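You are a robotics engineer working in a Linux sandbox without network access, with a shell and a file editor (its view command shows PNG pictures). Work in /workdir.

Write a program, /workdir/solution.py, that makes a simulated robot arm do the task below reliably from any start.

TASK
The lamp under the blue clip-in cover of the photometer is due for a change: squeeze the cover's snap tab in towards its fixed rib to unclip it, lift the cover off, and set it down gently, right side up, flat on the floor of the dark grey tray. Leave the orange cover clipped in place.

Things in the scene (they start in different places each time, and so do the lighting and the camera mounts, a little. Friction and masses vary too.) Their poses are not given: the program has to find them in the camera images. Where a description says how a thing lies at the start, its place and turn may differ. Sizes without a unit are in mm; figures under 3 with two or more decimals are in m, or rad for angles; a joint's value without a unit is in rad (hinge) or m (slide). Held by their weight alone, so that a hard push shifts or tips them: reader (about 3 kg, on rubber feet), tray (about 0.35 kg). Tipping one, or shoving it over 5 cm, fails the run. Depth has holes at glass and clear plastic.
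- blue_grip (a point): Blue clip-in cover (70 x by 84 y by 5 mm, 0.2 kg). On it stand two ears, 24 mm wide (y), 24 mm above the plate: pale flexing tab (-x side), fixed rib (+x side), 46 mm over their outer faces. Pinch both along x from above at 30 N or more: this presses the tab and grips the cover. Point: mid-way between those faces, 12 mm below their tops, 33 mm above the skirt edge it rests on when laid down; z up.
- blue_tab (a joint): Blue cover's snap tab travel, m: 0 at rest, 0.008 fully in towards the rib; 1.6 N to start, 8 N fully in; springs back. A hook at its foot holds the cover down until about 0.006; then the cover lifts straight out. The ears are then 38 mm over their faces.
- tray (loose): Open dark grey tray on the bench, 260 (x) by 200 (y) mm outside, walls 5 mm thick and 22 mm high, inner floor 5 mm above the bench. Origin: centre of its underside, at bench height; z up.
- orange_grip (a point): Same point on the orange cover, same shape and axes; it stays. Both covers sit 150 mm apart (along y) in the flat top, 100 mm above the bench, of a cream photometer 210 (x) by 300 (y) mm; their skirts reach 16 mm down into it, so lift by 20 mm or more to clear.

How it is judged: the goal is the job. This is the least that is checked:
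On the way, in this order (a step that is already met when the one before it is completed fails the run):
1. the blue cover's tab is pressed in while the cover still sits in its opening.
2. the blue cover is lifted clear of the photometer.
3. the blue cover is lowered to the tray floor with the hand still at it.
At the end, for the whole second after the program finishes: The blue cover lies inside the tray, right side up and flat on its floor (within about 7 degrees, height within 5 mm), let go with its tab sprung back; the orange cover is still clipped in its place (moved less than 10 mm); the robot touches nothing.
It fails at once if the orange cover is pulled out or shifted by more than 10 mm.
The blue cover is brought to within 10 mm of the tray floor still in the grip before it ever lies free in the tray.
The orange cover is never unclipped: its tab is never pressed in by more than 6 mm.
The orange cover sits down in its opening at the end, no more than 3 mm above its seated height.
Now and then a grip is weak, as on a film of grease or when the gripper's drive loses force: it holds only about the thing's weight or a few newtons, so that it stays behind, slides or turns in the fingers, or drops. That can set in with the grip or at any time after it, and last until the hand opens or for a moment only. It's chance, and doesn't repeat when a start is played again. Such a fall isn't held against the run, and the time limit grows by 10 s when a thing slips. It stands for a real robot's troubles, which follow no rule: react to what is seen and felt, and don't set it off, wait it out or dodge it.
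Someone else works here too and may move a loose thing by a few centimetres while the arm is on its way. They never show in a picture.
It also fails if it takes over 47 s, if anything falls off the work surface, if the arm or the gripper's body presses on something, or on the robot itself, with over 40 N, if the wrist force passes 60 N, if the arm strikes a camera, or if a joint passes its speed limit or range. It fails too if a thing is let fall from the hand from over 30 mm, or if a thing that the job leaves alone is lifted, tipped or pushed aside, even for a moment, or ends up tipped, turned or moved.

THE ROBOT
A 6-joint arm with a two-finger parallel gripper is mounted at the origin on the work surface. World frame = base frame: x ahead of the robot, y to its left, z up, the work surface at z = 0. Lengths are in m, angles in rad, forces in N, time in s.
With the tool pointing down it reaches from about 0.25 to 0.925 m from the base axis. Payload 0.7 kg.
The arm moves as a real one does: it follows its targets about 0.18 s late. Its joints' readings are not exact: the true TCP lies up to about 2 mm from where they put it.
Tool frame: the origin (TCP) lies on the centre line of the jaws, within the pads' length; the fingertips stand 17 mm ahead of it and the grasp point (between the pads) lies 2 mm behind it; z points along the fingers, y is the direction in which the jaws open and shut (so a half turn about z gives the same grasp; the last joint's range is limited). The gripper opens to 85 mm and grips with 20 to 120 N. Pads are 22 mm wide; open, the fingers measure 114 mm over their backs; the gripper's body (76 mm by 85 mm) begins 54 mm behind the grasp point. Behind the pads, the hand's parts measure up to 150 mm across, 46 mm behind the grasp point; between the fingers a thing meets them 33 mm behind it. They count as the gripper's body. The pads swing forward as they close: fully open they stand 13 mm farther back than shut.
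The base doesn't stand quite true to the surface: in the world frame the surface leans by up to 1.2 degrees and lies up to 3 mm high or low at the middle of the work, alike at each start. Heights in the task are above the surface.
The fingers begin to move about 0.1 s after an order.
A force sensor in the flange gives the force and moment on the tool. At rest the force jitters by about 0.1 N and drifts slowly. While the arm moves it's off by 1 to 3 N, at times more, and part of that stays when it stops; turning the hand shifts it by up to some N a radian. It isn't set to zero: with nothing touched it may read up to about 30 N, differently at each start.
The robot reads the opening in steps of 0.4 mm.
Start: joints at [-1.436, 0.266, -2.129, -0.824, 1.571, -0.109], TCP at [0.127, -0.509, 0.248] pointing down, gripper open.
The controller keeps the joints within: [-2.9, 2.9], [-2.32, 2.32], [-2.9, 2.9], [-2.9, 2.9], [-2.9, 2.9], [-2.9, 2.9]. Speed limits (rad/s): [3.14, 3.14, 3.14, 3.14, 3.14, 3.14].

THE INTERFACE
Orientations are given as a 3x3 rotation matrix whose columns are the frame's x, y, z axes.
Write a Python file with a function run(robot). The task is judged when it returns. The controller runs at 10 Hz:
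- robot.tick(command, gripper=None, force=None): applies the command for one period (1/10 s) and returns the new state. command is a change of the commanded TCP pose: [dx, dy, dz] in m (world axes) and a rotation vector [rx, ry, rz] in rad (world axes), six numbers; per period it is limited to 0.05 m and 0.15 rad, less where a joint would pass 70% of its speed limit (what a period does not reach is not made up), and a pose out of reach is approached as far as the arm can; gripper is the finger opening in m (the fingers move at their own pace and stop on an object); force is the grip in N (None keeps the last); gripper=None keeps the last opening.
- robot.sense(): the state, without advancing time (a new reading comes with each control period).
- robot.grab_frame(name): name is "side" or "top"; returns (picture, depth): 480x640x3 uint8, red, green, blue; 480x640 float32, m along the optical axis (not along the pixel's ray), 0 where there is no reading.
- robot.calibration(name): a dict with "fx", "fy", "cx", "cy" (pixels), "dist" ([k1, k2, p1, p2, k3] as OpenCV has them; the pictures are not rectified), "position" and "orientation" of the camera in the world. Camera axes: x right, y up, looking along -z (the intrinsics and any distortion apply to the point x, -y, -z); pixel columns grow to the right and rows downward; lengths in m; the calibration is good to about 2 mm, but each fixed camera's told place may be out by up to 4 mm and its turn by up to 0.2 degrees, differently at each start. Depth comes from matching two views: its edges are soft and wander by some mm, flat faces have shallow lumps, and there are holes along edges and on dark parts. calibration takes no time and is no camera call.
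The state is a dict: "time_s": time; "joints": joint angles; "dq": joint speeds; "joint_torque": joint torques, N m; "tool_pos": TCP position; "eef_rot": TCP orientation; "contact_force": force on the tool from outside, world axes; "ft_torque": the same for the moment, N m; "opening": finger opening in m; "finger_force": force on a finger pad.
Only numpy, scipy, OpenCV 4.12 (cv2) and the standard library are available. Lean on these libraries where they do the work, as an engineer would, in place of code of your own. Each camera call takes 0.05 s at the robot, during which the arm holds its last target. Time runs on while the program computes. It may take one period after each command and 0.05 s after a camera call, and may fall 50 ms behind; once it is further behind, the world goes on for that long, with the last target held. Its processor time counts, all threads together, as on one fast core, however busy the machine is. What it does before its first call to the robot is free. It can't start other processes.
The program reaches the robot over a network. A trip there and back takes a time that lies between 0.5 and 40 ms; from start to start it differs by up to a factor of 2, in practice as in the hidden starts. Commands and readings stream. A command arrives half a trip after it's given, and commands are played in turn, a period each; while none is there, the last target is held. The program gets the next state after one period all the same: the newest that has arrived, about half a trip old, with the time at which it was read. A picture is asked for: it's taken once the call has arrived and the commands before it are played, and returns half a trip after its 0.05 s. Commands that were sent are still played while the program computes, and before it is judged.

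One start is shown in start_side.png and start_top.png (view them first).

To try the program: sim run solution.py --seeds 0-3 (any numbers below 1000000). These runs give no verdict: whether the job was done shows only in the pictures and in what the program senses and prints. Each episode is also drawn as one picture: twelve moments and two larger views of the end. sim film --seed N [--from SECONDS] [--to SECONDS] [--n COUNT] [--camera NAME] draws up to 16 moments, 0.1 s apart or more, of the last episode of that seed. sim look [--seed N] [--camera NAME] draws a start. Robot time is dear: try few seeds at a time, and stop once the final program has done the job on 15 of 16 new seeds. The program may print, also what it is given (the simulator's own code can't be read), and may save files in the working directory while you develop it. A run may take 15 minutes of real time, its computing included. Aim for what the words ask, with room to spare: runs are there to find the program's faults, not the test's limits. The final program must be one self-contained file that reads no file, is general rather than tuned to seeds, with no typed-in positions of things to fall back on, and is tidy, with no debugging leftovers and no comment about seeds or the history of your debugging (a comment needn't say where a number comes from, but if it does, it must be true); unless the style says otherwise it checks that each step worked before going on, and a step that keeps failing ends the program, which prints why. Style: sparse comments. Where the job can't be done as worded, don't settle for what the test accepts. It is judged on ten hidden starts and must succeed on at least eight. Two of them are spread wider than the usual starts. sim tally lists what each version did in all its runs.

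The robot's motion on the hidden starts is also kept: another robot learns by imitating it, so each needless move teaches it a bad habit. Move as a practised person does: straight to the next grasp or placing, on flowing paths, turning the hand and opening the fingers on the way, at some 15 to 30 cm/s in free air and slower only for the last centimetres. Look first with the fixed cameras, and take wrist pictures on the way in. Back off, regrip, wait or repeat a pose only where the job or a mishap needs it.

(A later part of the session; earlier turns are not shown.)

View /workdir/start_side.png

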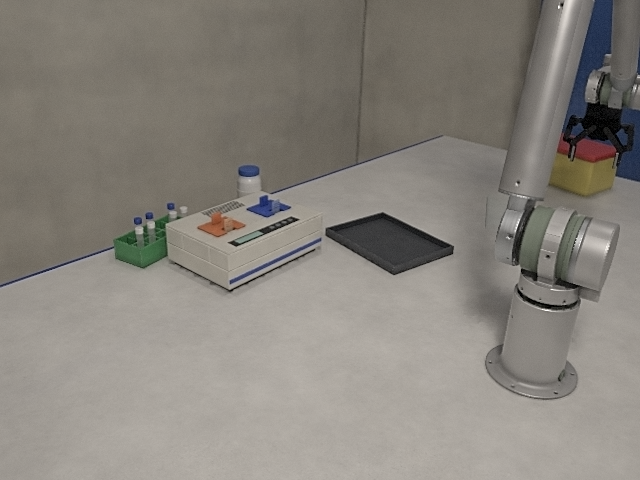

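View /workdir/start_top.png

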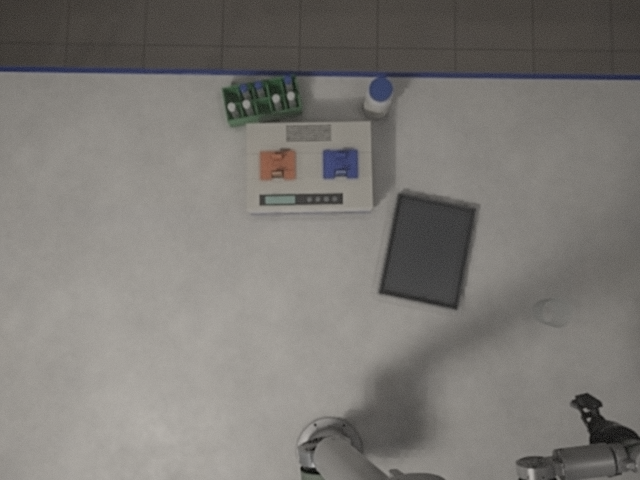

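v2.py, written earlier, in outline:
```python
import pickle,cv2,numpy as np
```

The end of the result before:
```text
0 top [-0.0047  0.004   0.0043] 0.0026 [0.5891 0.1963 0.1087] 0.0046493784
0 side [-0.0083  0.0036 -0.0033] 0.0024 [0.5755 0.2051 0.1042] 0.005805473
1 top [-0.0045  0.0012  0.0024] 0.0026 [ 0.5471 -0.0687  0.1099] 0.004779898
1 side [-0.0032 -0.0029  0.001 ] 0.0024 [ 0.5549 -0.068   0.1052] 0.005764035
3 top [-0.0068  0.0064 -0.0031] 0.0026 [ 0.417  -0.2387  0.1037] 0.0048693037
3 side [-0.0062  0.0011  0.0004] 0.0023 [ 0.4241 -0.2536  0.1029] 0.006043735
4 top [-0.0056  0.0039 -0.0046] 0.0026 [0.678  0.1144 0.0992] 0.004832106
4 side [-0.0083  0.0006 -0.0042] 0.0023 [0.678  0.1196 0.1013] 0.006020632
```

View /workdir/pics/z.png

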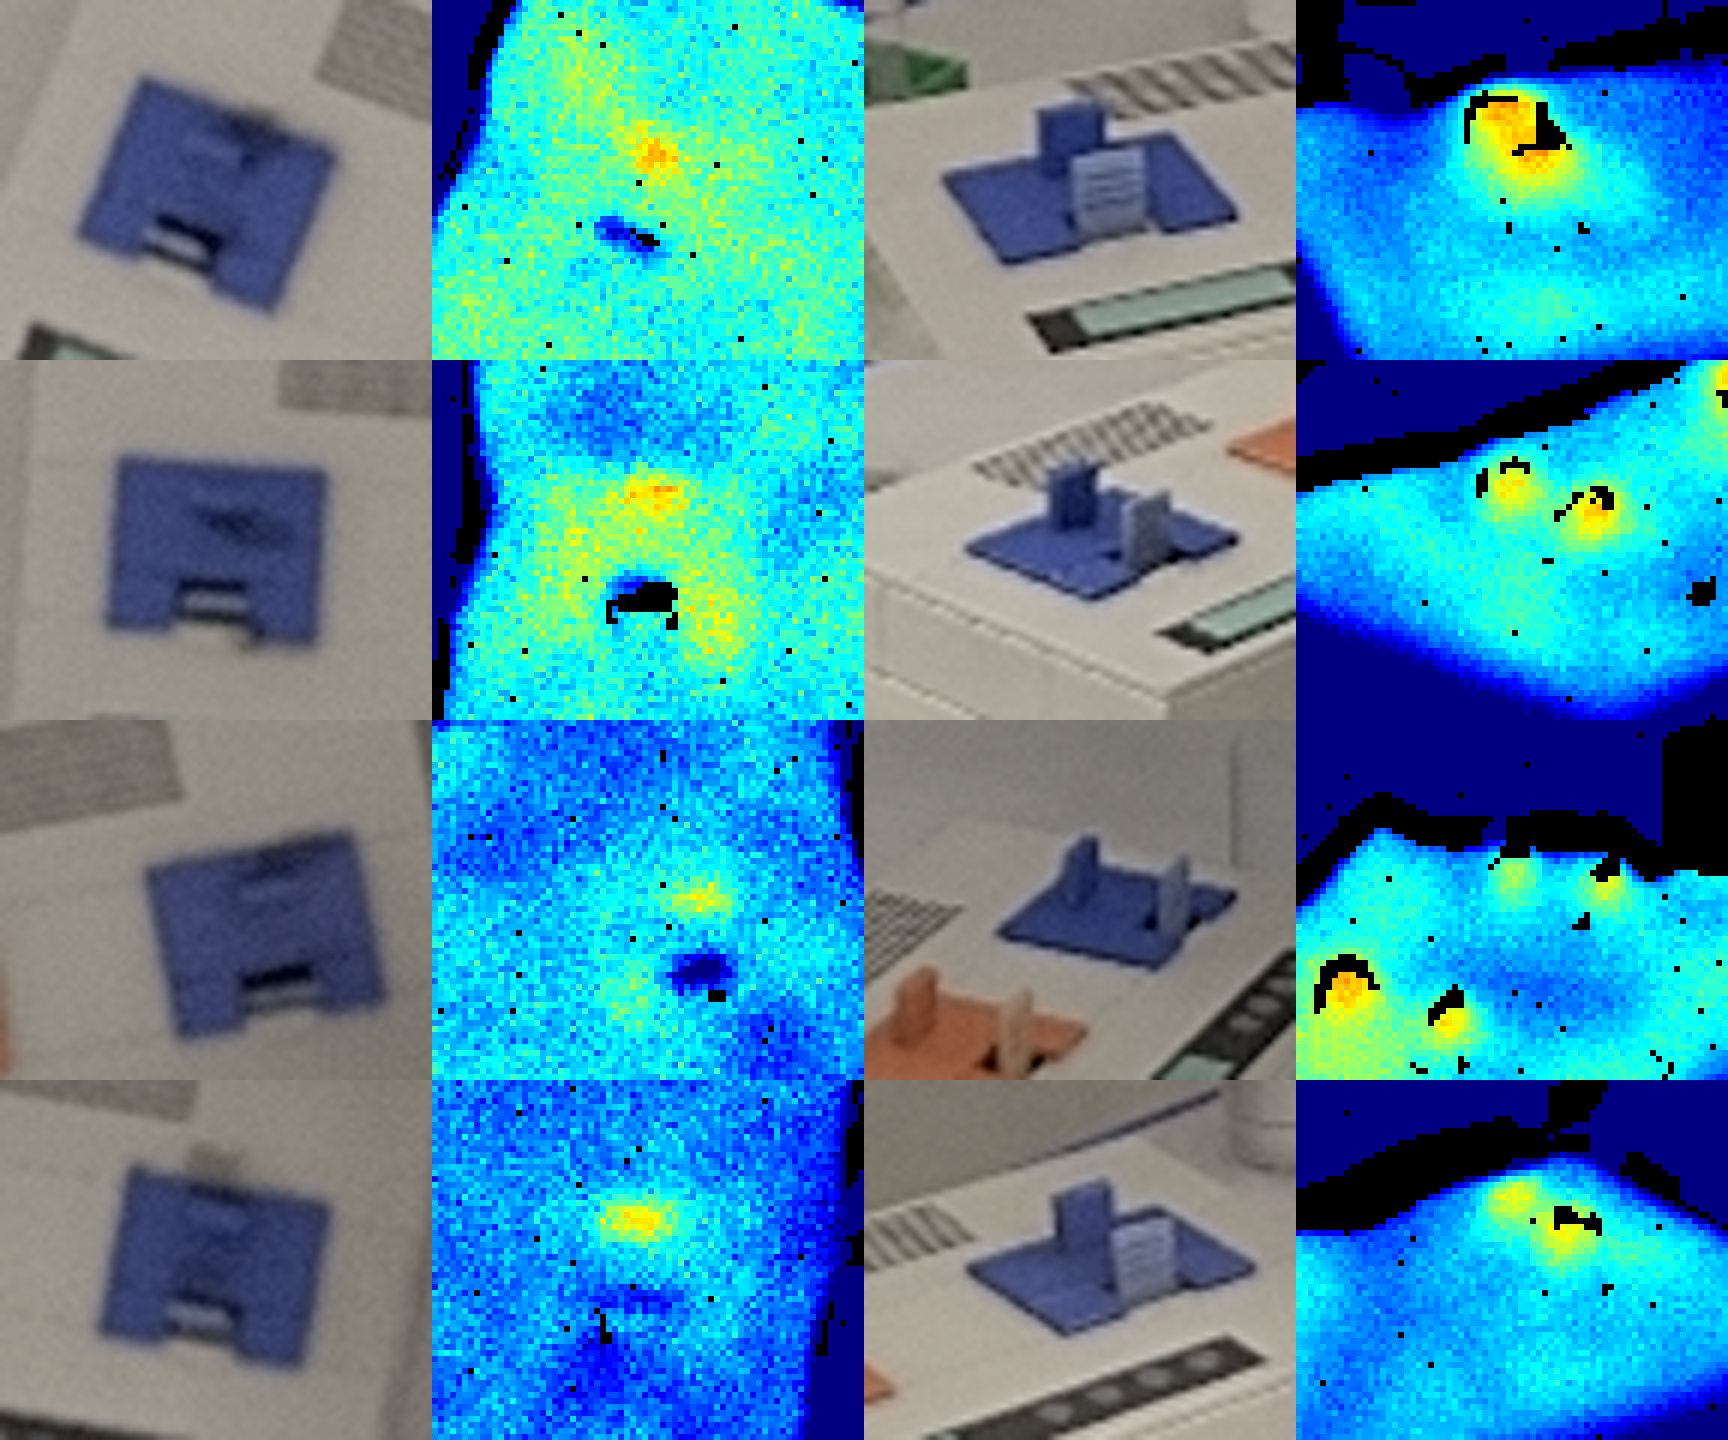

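```bash
cd /workdir; cat > v3.py <<'E'
import pickle,cv2,numpy as np
from v2 import cloud
def proj(P,c):
    q=(P-c['position'])@c['orientation'];x=q[...,0]/-q[...,2];y=q[...,1]/q[...,2];s=1+c['dist'][0]*(x*x+y*y)
    return np.stack([c['fx']*x*s+c['cx'],c['fy']*y*s+c['cy']],-1).astype('f4')
def plane(P,D):
    ok=(D>0)&(abs(P[...,2])<.025)&(P[...,0]<.9)&(P[...,0]>.1)&(abs(P[...,1])<.6);Q=P[ok]
    for t in(.01,.005,.004):
        A=np.c_[Q[:,:2],np.ones(len(Q))];w=np.linalg.lstsq(A,Q[:,2],rcond=None)[0];Q=Q[abs(Q[:,2]-A@w)<t]
    return w
out=[];out2=[]
for k in range(8):
    d=pickle.load(open(f'data/d{k}.pkl','rb'));c=d['top_cal']
    I=np.mean([f[0] for f in d['top']],0).astype('f4');D=d['top'][0][1];w=plane(cloud(D,c),D)
    X,Y=np.meshgrid(np.arange(.25,.78,.001),np.arange(-.45,.45,.001),indexing='ij')
    m=proj(np.stack([X,Y,w[0]*X+w[1]*Y+w[2]+.105],-1),c);R=cv2.remap(I,m,None,1)
    cs=[]
    for M in(R[...,2]-R[...,0]>22,R[...,0]-R[...,2]>55):
        ct=max(cv2.findContours(M.astype('u1'),0,1)[0],key=cv2.contourArea);r=cv2.minAreaRect(ct);cs.append(np.array([.25+r[0][1]/1e3,-.45+r[0][0]/1e3]));print(np.round(r[1],1),end=' ')
    v=cs[0]-cs[1];print(np.linalg.norm(v),cs[0],w);v/=np.linalg.norm(v);v*=np.sign(v[1]);u=np.array([v[1],-v[0]])
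    a,b=np.meshgrid(np.arange(-.05,.05,.00025),np.arange(-.05,.05,.00025))
    row=[]
    for h in(.105,.129):
        xy=cs[0]+a[...,None]*u+b[...,None]*v
        row.append(cv2.remap(I,proj(np.dstack([xy,xy@w[:2]+w[2]+h]),c),None,2))
    out.append(np.hstack(row))
    s=d['side_cal'];J=np.mean([f[0] for f in d['side']],0).astype('f4');px=proj(np.r_[cs[0],.11],s).astype(int)
    out2.append(cv2.resize(J[px[1]-22:px[1]+18,px[0]-30:px[0]+30],None,fx=8,fy=8,interpolation=2))
A=np.clip(np.mean(out,0)*1.5,0,255).astype('u1');A=cv2.resize(A,None,fx=2,fy=2)
for o in(0,800):
  for t in range(-40,41,10):
    cv2.line(A,(o+400+t*8,380),(o+400+t*8,420),(255,255,0));cv2.line(A,(o+220,400+t*8),(o+240,400+t*8),(255,255,0))
cv2.imwrite('pics/z.png',A[...,::-1]);cv2.imwrite('pics/z2.png',np.clip(np.vstack([np.hstack(out2[:4]),np.hstack(out2[4:])])*1.4,0,255)[...,::-1].astype('u1'))
E
python v3.py
```

View /workdir/pics/z.png

View /workdir/pics/z2.png

```text
[83.4 68.7] [81.2 66.9] 0.14922593489403352 [0.58465518 0.20063794] [-0.00470008  0.00404493  0.00685321]
[82.9 68.4] [79.5 64.4] 0.14949185789495326 [ 0.54430103 -0.06837735] [-0.00448948  0.00122705  0.00483892]
[68.1 82.6] [64.8 80. ] 0.15028625930431053 [0.51601724 0.12479315] [-0.00134855  0.00277416  0.00291133]
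[67.1 81.6] [65.6 80.1] 0.1503106063313599 [ 0.40472906 -0.25684433] [-0.00682167  0.00635562  0.00067618]
[82.3 67.8] [80.1 65.5] 0.1500341587070857 [0.67467383 0.11650226] [-0.00557265  0.00387493 -0.00153813]
[82.7 68.8] [79.  64.2] 0.14951996964614603 [ 0.60362299 -0.12714755] [-0.00167273  0.0032151   0.00204334]
[81.5 67.2] [61. 75.] 0.14816865727717105 [ 0.40700233 -0.16237274] [-0.00628517  0.00415208  0.01052751]
[66.7 80.4] [63.9 78.4] 0.15027392423594074 [0.54722406 0.11834021] [-0.00370758  0.00194517  0.00254698]
```

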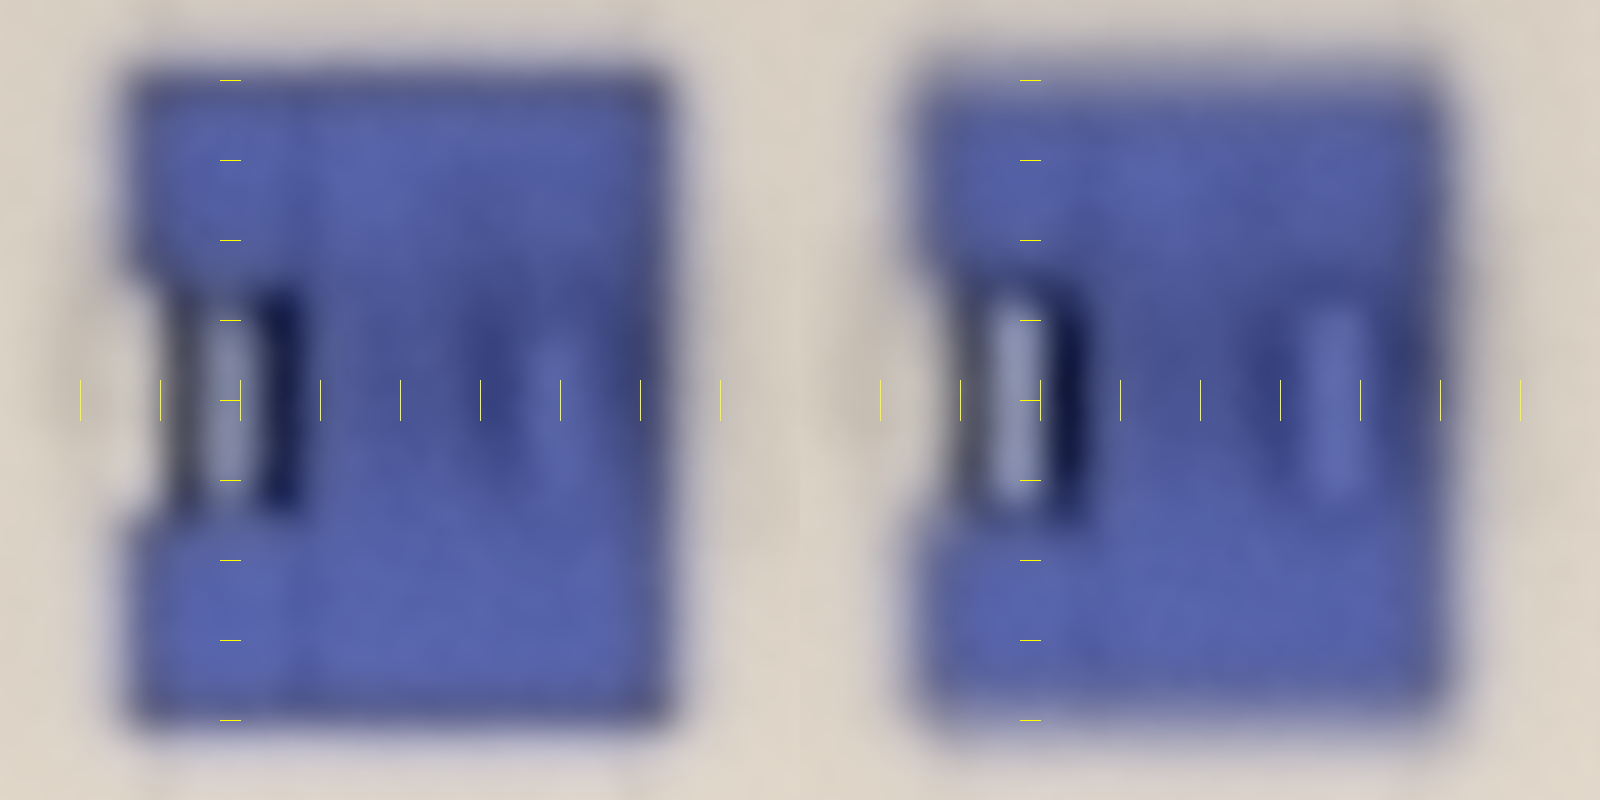

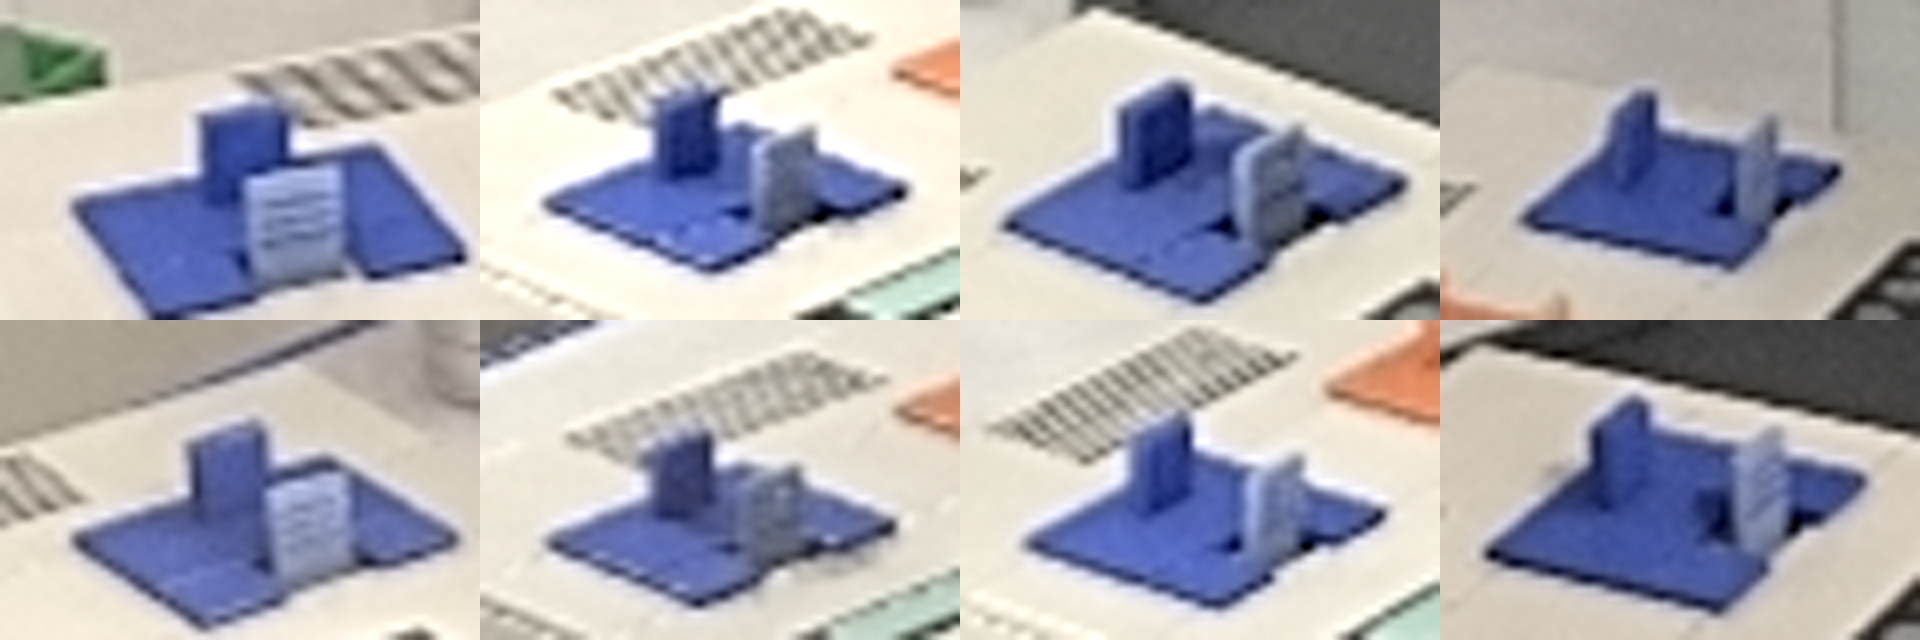

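```bash
cd /workdir; cat > perc.py <<'E'
"""Unclip the photometer's blue lamp cover and lay it in the tray."""
import itertools
from collections import namedtuple

import cv2
import numpy as np
from scipy.optimize import least_squares
from scipy.spatial.transform import Rotation

cv2.setNumThreads(1)


def box(x, y, z):
    return np.array(list(itertools.product(x, y, z))) / 1000.0


# Cover frame: origin at the centre of the plate's top face, x from tab to rib, z up.
PLATE = box((-35, 35), (-42, 42), (-5, 0))
RIB = box((13, 21), (-12, 12), (0, 24))
TAB = box((-25, -19), (-12, 12), (0, 24))
SKIRT = box((-29, 29), (-36, 36), (-21, -5))
NOTCH = box((-33, -14), (-12, 12), (0,))
SEATED_HEIGHT = 0.105
SKIRT_DEPTH = 0.021
COVER_PITCH = 0.150
TRAY_SIZE = np.array([0.260, 0.200])
TRAY_FLOOR = 0.005
BLUE, ORANGE = 1, -1
UP = np.array([0.0, 0.0, 1.0])
ANGLES = np.linspace(0, 2 * np.pi, 32, endpoint=False)
DIRECTIONS = np.array([np.cos(ANGLES), np.sin(ANGLES)])

Blob = namedtuple("Blob", "pixels centre area")


class Failure(Exception):
    pass


def turn(vector):
    return cv2.Rodrigues(np.asarray(vector, float))[0]


class Pose(namedtuple("Pose", "pos rot")):
    def apply(self, points):
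        return np.asarray(points) @ self.rot.T + self.pos


class Camera:
    def __init__(self, robot, name):
        cal = robot.calibration(name)
        self.robot, self.name = robot, name
        self.pos, self.rot = np.array(cal["position"]), np.array(cal["orientation"]) * [1, -1, -1]
        self.matrix = np.array([[cal["fx"], 0, cal["cx"]], [0, cal["fy"], cal["cy"]], [0, 0, 1]])
        self.dist = np.array(cal["dist"], float)

    def project(self, points):
        local = (points - self.pos) @ self.rot
        x, y = local[..., 0] / local[..., 2], local[..., 1] / local[..., 2]
        k1, k2, p1, p2, k3 = self.dist
        r2 = x * x + y * y
        gain = 1 + r2 * (k1 + r2 * (k2 + r2 * k3))
        u = x * gain + 2 * p1 * x * y + p2 * (r2 + 2 * x * x)
        v = y * gain + 2 * p2 * x * y + p1 * (r2 + 2 * y * y)
        return np.stack([u, v], -1) * np.diag(self.matrix)[:2] + self.matrix[:2, 2]

    def unproject(self, pixels, depth):
        rays = cv2.undistortPoints(np.float64(pixels).reshape(-1, 1, 2), self.matrix, self.dist)[:, 0]
        return np.c_[rays, np.ones(len(rays))] * depth[:, None] @ self.rot.T + self.pos

    def look(self):
        return View(self, *self.robot.grab_frame(self.name))


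class View:
    def __init__(self, camera, picture, depth):
        self.camera, self.picture, self.depth = camera, picture, depth

    def points(self, pixels):
        depth = self.depth[pixels[:, 1], pixels[:, 0]]
        return self.camera.unproject(pixels, depth)[depth > 0]

    def tint(self, colour):
        return colour * cv2.subtract(self.picture[..., 2], self.picture[..., 0], dtype=cv2.CV_32F)

    def blobs(self, colour):
        red, green, blue = cv2.split(self.picture)
        strong, weak = (blue, red) if colour == BLUE else (red, green)
        mask = cv2.compare(strong, cv2.convertScaleAbs(weak, alpha=1.25, beta=10), cv2.CMP_GT)
        count, labels, stats, _ = cv2.connectedComponentsWithStats(mask)
        found = []
        for i in range(1, count):
            x, y, w, h, size = stats[i]
            if size < 25 or max(w, h) > 130:
                continue
            pixels = np.argwhere(labels[y:y + h, x:x + w] == i)[:, ::-1] + [x, y]
            points = self.points(pixels)
            if len(points) >= 10:
                centre = np.median(points, axis=0)
                scale = (centre - self.camera.pos) @ self.camera.rot[:, 2] / self.camera.matrix[0, 0]
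                found.append(Blob(pixels, centre, size * scale ** 2))
        return found

    def outline(self, colour, blobs):
        """How far the blobs reach along each of DIRECTIONS, to a fraction of a pixel."""
        pixels = np.vstack([b.pixels for b in blobs])
        low = np.maximum(pixels.min(0) - 6, 0)
        high = pixels.max(0) + 7
        tint = self.tint(colour)[low[1]:high[1], low[0]:high[0]]
        core = np.zeros(tint.shape, np.uint8)
        core[tuple((pixels - low).T[::-1])] = 1
        near = cv2.dilate(core, np.ones((5, 5), np.uint8))
        level = 0.4 * np.median(tint[core > 0]) + 0.6 * np.median(tint[near == 0])
        fine = cv2.resize(np.where(near, tint, level - 20), None, fx=4, fy=4)
        hull = cv2.convexHull(cv2.findNonZero(np.uint8(fine > level)))[:, 0]
        return (((hull + 0.5) / 4 - 0.5 + low) @ DIRECTIONS).max(0)


class Bench:
    """The work surface; each camera's height is corrected to agree with it."""

    def __init__(self, views, middle):
        pixels = np.mgrid[0:640:6, 0:480:6].reshape(2, -1).T
        self.middle, planes = middle[:2], []
        for view in views:
            points = view.points(pixels) - [*self.middle, 0]
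            points = points[(np.hypot(*points[:, :2].T) < 0.5) & (abs(points[:, 2]) < 0.02)]
            for limit in (0.008, 0.005, 0.005):
                terms = np.c_[points[:, :2], np.ones(len(points))]
                plane = np.linalg.lstsq(terms, points[:, 2], rcond=None)[0]
                points = points[abs(terms @ plane - points[:, 2]) < limit]
            planes.append(plane)
        self.slope = np.mean(planes, axis=0)[:2]
        self.level = np.mean([plane[2] for plane in planes] + [0.0])
        for view, plane in zip(views, planes):
            view.camera.pos[2] += self.level - plane[2]
        self.rot = turn([self.slope[1], -self.slope[0], 0])

    def z(self, points):
        return (points[..., :2] - self.middle) @ self.slope + self.level

    def height(self, points):
        return points[..., 2] - self.z(points)

    def pose(self, x, y, yaw, height):
        return Pose(np.array([x, y, self.z(np.array([x, y])) + height]), self.rot @ turn(yaw * UP))


def heading(pose):
    return np.arctan2(pose.rot[1, 0], pose.rot[0, 0])


def outline_error(camera, outline, pose, seated):
    """Pixels by which an outline misses the model. The pale tab and shaded skirt may not show."""
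    corners = np.vstack([PLATE, RIB, TAB] + ([] if seated else [SKIRT]))
    reach = camera.project(pose.apply(corners)) @ DIRECTIONS - 0.4
    least, most = reach[:16].max(0), reach.max(0)
    return outline - np.clip(outline, least, most) + 0.1 * (outline - most)


def blobs_near(blobs, pos, radius):
    return [b for b in blobs if np.linalg.norm(b.centre - pos) < radius]


def fit_seated(views, bench, blue, orange_side, radius):
    """Fit both seated covers as one body. Returns the blue one's pose and the misfit in pixels."""
    offsets = {BLUE: np.zeros(3), ORANGE: np.array([0, orange_side * COVER_PITCH, 0])}
    seen = []
    for view, (colour, offset) in itertools.product(views, offsets.items()):
        blobs = blobs_near(view.blobs(colour), blue.apply(offset), radius)
        if blobs:
            largest = max(blobs, key=lambda b: b.area)
            seen.append((view.camera, view.outline(colour, blobs_near(blobs, largest.centre, 0.05)), offset))
    if not seen:
        return blue, np.inf

    def errors(x):
        pose = bench.pose(*x, SEATED_HEIGHT)
        return np.concatenate([outline_error(camera, outline, Pose(pose.apply(offset), pose.rot), True)
                               for camera, outline, offset in seen])

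    fit = least_squares(errors, [*blue.pos[:2], heading(blue)], x_scale=[0.002, 0.002, 0.02],
                        loss="soft_l1", ftol=1e-3, max_nfev=25)
    return bench.pose(*fit.x, SEATED_HEIGHT), np.mean(abs(fit.fun))


def find_covers(top):
    """Rough centres of the blue and the orange cover."""
    def misfit(pair):
        gap = np.linalg.norm(pair[0].centre - pair[1].centre)
        return abs(gap - COVER_PITCH) / 0.02 + sum(
            abs(b.centre[2] - SEATED_HEIGHT) / 0.03 + abs(b.area / 0.0052 - 1) * 2 for b in pair)

    pair = min(itertools.product(top.blobs(BLUE), top.blobs(ORANGE)), key=misfit, default=None)
    if pair is None or misfit(pair) > 4:
        raise Failure("the two covers are not to be seen")
    return pair[0].centre, pair[1].centre


def find_tray(views, bench, last=None):
    """Fit the tray's rectangle to a map of dark against light bench; hidden cells count as neither."""
    cell = 0.005
    middle, half, yaws = (bench.middle, 130, np.arange(-90, 90, 6)) if last is None else (
        last.pos[:2], 56, np.degrees(heading(last)) + np.arange(-21, 22, 3))
    steps = np.arange(-half, half + 1) * cell
    grid = np.dstack(np.meshgrid(steps, steps)) + middle
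    grid = np.dstack([grid, bench.z(grid) + 0.015])
    evidence = np.zeros(grid.shape[:2], np.float32)
    for view in views:
        camera = view.camera
        pixels = np.float32(camera.project(grid))
        grey = cv2.remap(view.picture, pixels, None, cv2.INTER_LINEAR).max(2)
        depth = cv2.remap(view.depth, pixels, None, cv2.INTER_NEAREST)
        height = camera.pos[2] + (grid[..., 2] - camera.pos[2]) * depth / ((grid - camera.pos) @ camera.rot[:, 2])
        low = (depth > 0) & (abs(height - bench.z(grid) - 0.005) < 0.03)
        if low.any():
            light = np.percentile(grey[low], 75)
            evidence += low * np.clip((0.62 - grey / light) * 8, -1, 1)
    size = tuple(int(n) | 1 for n in np.round(TRAY_SIZE / cell))
    drift = 0 if last is None else np.hypot(*np.meshgrid(steps, steps)) / cell * 2
    best = (-np.inf,)
    for yaw in yaws:
        warp = cv2.getRotationMatrix2D((half, half), float(yaw), 1)
        turned = cv2.warpAffine(evidence, warp, evidence.shape)
        score = cv2.boxFilter(turned, -1, size, normalize=False, borderType=cv2.BORDER_CONSTANT) - drift
        _, peak, _, spot = cv2.minMaxLoc(score)
        if peak > best[0]:
            best = (peak, yaw, (cv2.invertAffineTransform(warp) @ [*spot, 1] - half) * cell + middle)
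    if best[0] < 0.25 * np.prod(size):
        return last
    return bench.pose(*best[2], np.radians(best[1]), TRAY_FLOOR)
E
cat > t1.py <<'E'
from perc import *
import pickle,time
class R:
    def __init__(s,d): s.d=d;s.i=0
    def calibration(s,n): return s.d[n+'_cal']
    def grab_frame(s,n): return s.d[n][s.i]
ims=[]
for k in range(8):
    r=R(pickle.load(open(f'data/d{k}.pkl','rb')))
    t0=time.time();cams=[Camera(r,n) for n in('top','side')];V=[c.look() for c in cams]
    b,o=find_covers(V[0]);B=Bench(V,b);t1=time.time()
    d=o-b;yaw=np.arctan2(d[1],d[0])-np.pi/2;side=1
    if np.cos(yaw)<0: yaw+=np.pi;side=-1
    g=B.pose(*b[:2],yaw,.105)
    print(k,B.slope.round(4),B.level.round(4))
    for vs in(V,V[:1],V[1:]):
        t2=time.time();p,e=fit_seated(vs,B,g,side,.06);print('  ',(p.pos*1e3).round(1),np.degrees(heading(p)).round(1),e.round(2),round(time.time()-t2,3))
    t2=time.time();T=find_tray(V,B);t3=time.time();print('  tray',T.pos.round(3),np.degrees(heading(T)).round(),round(t1-t0,3),round(t3-t2,3))
    for vs in(V,V[:1],V[1:]):
        t2=time.time();U=find_tray(vs,B,B.pose(T.pos[0]+.03,T.pos[1]-.03,heading(T),0));print('     ',U.pos.round(3),np.degrees(heading(U)).round(),round(time.time()-t2,3))
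    I=V[0].picture.copy();cv2.polylines(I,[np.int32(cams[0].project(T.apply([[.13,.1,.017],[.13,-.1,.017],[-.13,-.1,.017],[-.13,.1,.017]])))],1,(255,0,0));ims.append(I[40:360,140:540])
cv2.imwrite('pics/z.png',np.vstack([np.hstack(ims[:4]),np.hstack(ims[4:])])[...,::-1])
E
OMP_NUM_THREADS=1 python t1.py
```

View /workdir/pics/z.png

```text
0 [-0.0067  0.0025] 0.0007
   [582.9 199.7 105.7] -22.0 0.92 0.03
   [584.9 201.3 105.7] -21.9 0.75 0.016
   [579.8 200.1 105.8] -22.1 0.61 0.016
  tray [ 0.585 -0.209  0.005] 6.0 0.009 0.031
      [ 0.586 -0.206  0.005] 6.0 0.005
      [ 0.591 -0.206  0.005] 6.0 0.003
      [ 0.572 -0.213  0.005] 6.0 0.003
1 [-0.0035 -0.0008] 0.0013
   [545.1 -68.5 106.3] -2.6 0.72 0.022
   [544.4 -68.4 106.3] -2.7 0.6 0.013
   [548.1 -70.7 106.3] -2.4 0.67 0.011
  tray [0.556 0.207 0.006] -6.0 0.006 0.028
      [0.555 0.207 0.006] -9.0 0.005
      [0.555 0.207 0.006] -9.0 0.003
      [0.551 0.213 0.006] -9.0 0.003
2 [-0.0015  0.0019] 0.0022
   [516.2 126.  107.2] 4.5 0.67 0.023
   [516.2 125.2 107.2] 4.5 0.59 0.013
   [515.4 127.3 107.2] 4.5 0.67 0.014
  tray [ 0.63  -0.144  0.007] -12.0 0.007 0.025
      [ 0.63  -0.144  0.007] -9.0 0.005
      [ 0.63  -0.147  0.006] -12.0 0.003
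      [ 0.631 -0.142  0.007] -12.0 0.003
3 [-0.0074  0.0044] -0.0009
   [ 405.8 -257.3  104.1] 9.4 0.87 0.02
   [ 404.3 -256.9  104.1] 9.0 0.61 0.013
   [ 409.7 -261.9  104. ] 9.8 0.68 0.013
  tray [0.596 0.249 0.005] 0.0 0.006 0.025
      [0.596 0.249 0.005] 0.0 0.005
      [0.598 0.246 0.005] -3.0 0.003
      [0.588 0.251 0.005] -3.0 0.003
4 [-0.0073  0.0013] -0.0033
   [675.6 114.7 101.7] -8.9 2.0 0.022
   [675.4 117.  101.7] -9.1 0.7 0.012
   [679.2 109.5 101.7] -8.8 2.59 0.013
  tray [ 0.538 -0.263  0.002] -6.0 0.006 0.026
      [ 0.537 -0.263  0.002] -9.0 0.005
      [ 0.54  -0.265  0.002] -6.0 0.003
      [ 0.532 -0.262  0.002] -9.0 0.003
5 [-0.002   0.0034] 0.0014
   [ 603.7 -125.9  106.4] -4.8 2.06 0.021
   [ 604.  -127.1  106.4] -5.0 0.65 0.011
   [ 598.  -116.4  106.4] -1.4 2.87 0.012
  tray [0.587 0.147 0.007] 6.0 0.006 0.025
      [0.589 0.144 0.007] 6.0 0.005
      [0.589 0.139 0.007] 6.0 0.003
      [0.58  0.156 0.007] 9.0 0.003
6 [-0.0041  0.0046] 0.0027
   [ 406.9 -161.9  107.7] -1.3 0.85 0.022
   [ 406.8 -162.   107.7] -1.7 0.88 0.012
   [ 407.2 -162.1  107.7] -0.9 0.78 0.012
  tray [0.522 0.125 0.009] -12.0 0.006 0.024
      [0.522 0.122 0.009] -12.0 0.004
      [0.525 0.12  0.009] -9.0 0.003
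      [0.518 0.128 0.009] -12.0 0.003
7 [-0.0011  0.0011] 0.0037
   [546.4 120.1 108.7] 18.7 1.14 0.02
   [547.2 118.6 108.7] 18.5 0.62 0.012
   [541.3 125.6 108.7] 18.8 0.88 0.013
  tray [ 0.677 -0.104  0.008] -6.0 0.005 0.024
      [ 0.674 -0.102  0.008] -3.0 0.004
      [ 0.678 -0.107  0.008] -3.0 0.003
      [ 0.669 -0.097  0.008] -3.0 0.003
```

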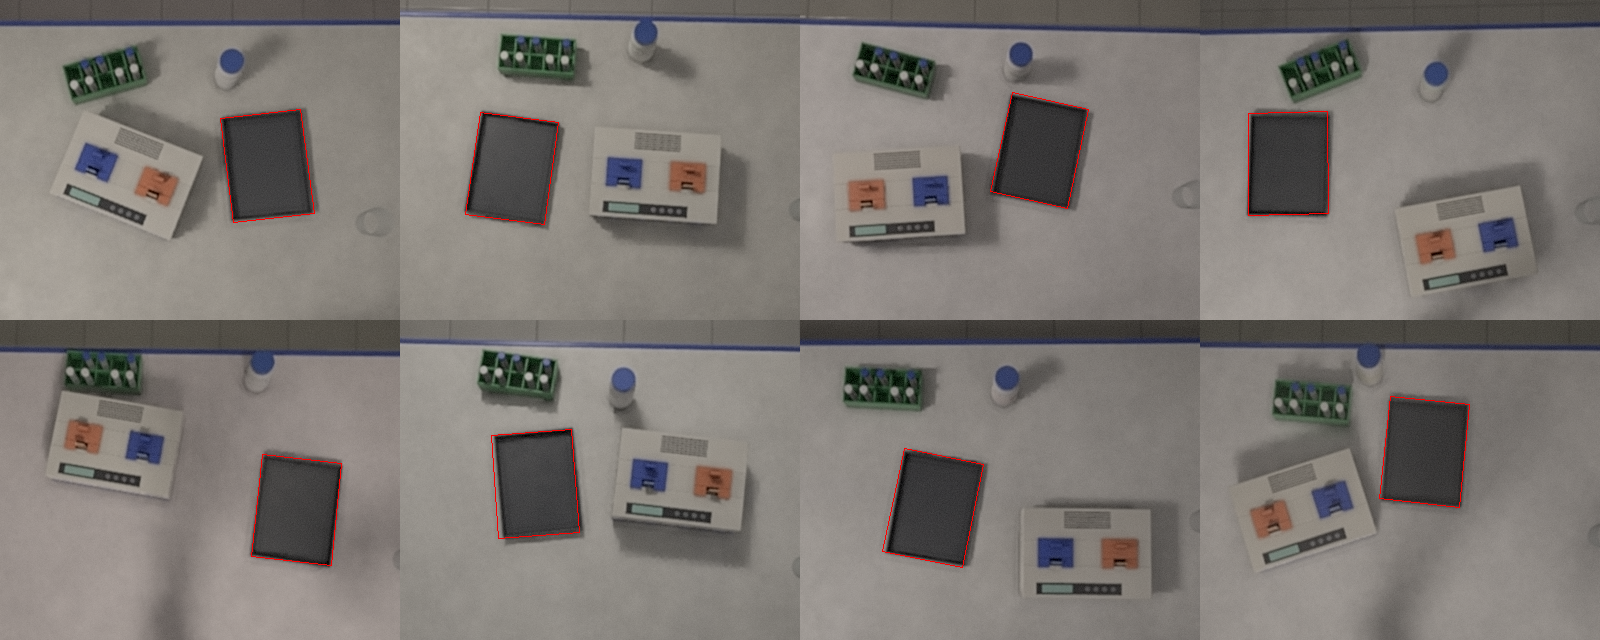

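```bash
cd /workdir; cat > t2.py <<'E'
from perc import *
import pickle,time
class R:
    def __init__(s,d): s.d=d;s.i=0
    def calibration(s,n): return s.d[n+'_cal']
    def grab_frame(s,n): return s.d[n][s.i]
ims=[]
for k in (4,5,7,0):
    r=R(pickle.load(open(f'data/d{k}.pkl','rb')))
    cams=[Camera(r,n) for n in('top','side')];V=[c.look() for c in cams]
    b,o=find_covers(V[0]);v=V[1];I=v.picture.copy()
    for c,p in((BLUE,b),(ORANGE,o)):
        for x in blobs_near(v.blobs(c),p,.09): I[x.pixels[:,1],x.pixels[:,0],1]=255;print(k,c,(x.centre-p).round(3),x.area,np.median(v.picture[x.pixels[:,1],x.pixels[:,0]],0))
    u,w=cams[1].project((b+o)/2).astype(int);sl=np.s_[w-35:w+35,u-70:u+70]
    ims.append(cv2.resize(np.hstack([I[sl],v.picture[sl]]),None,fx=5,fy=5,interpolation=0))
cv2.imwrite('pics/z.png',np.vstack(ims)[...,::-1])
E
python t2.py
```

View /workdir/pics/z.png

```text
4 1 [0.007 0.012 0.001] 0.0016245076768938525 [ 65.  71. 112.]
4 1 [-0.032 -0.022  0.005] 0.0003857941016200829 [ 71.  77. 114.]
4 -1 [-0.003  0.005  0.   ] 0.002435056404230918 [157. 105.  78.]
5 1 [0.    0.026 0.003] 0.0016080453950741123 [ 66.  74. 108.]
5 1 [-0.027 -0.015  0.   ] 0.00025163092306273554 [ 71.  77. 108.]
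5 -1 [0.003 0.017 0.   ] 0.0013532687631036102 [132.  91.  71.]
7 1 [-0.009  0.012  0.007] 0.0025038949851889825 [ 47.  57. 103.]
7 -1 [-0.014  0.016  0.012] 0.002816356462161745 [142.  87.  60.]
0 1 [-0.014  0.008 -0.005] 0.0027109084476298075 [ 59.  71. 121.]
0 -1 [-0.011  0.008 -0.003] 0.0025051271926242605 [151.  97.  70.]
```

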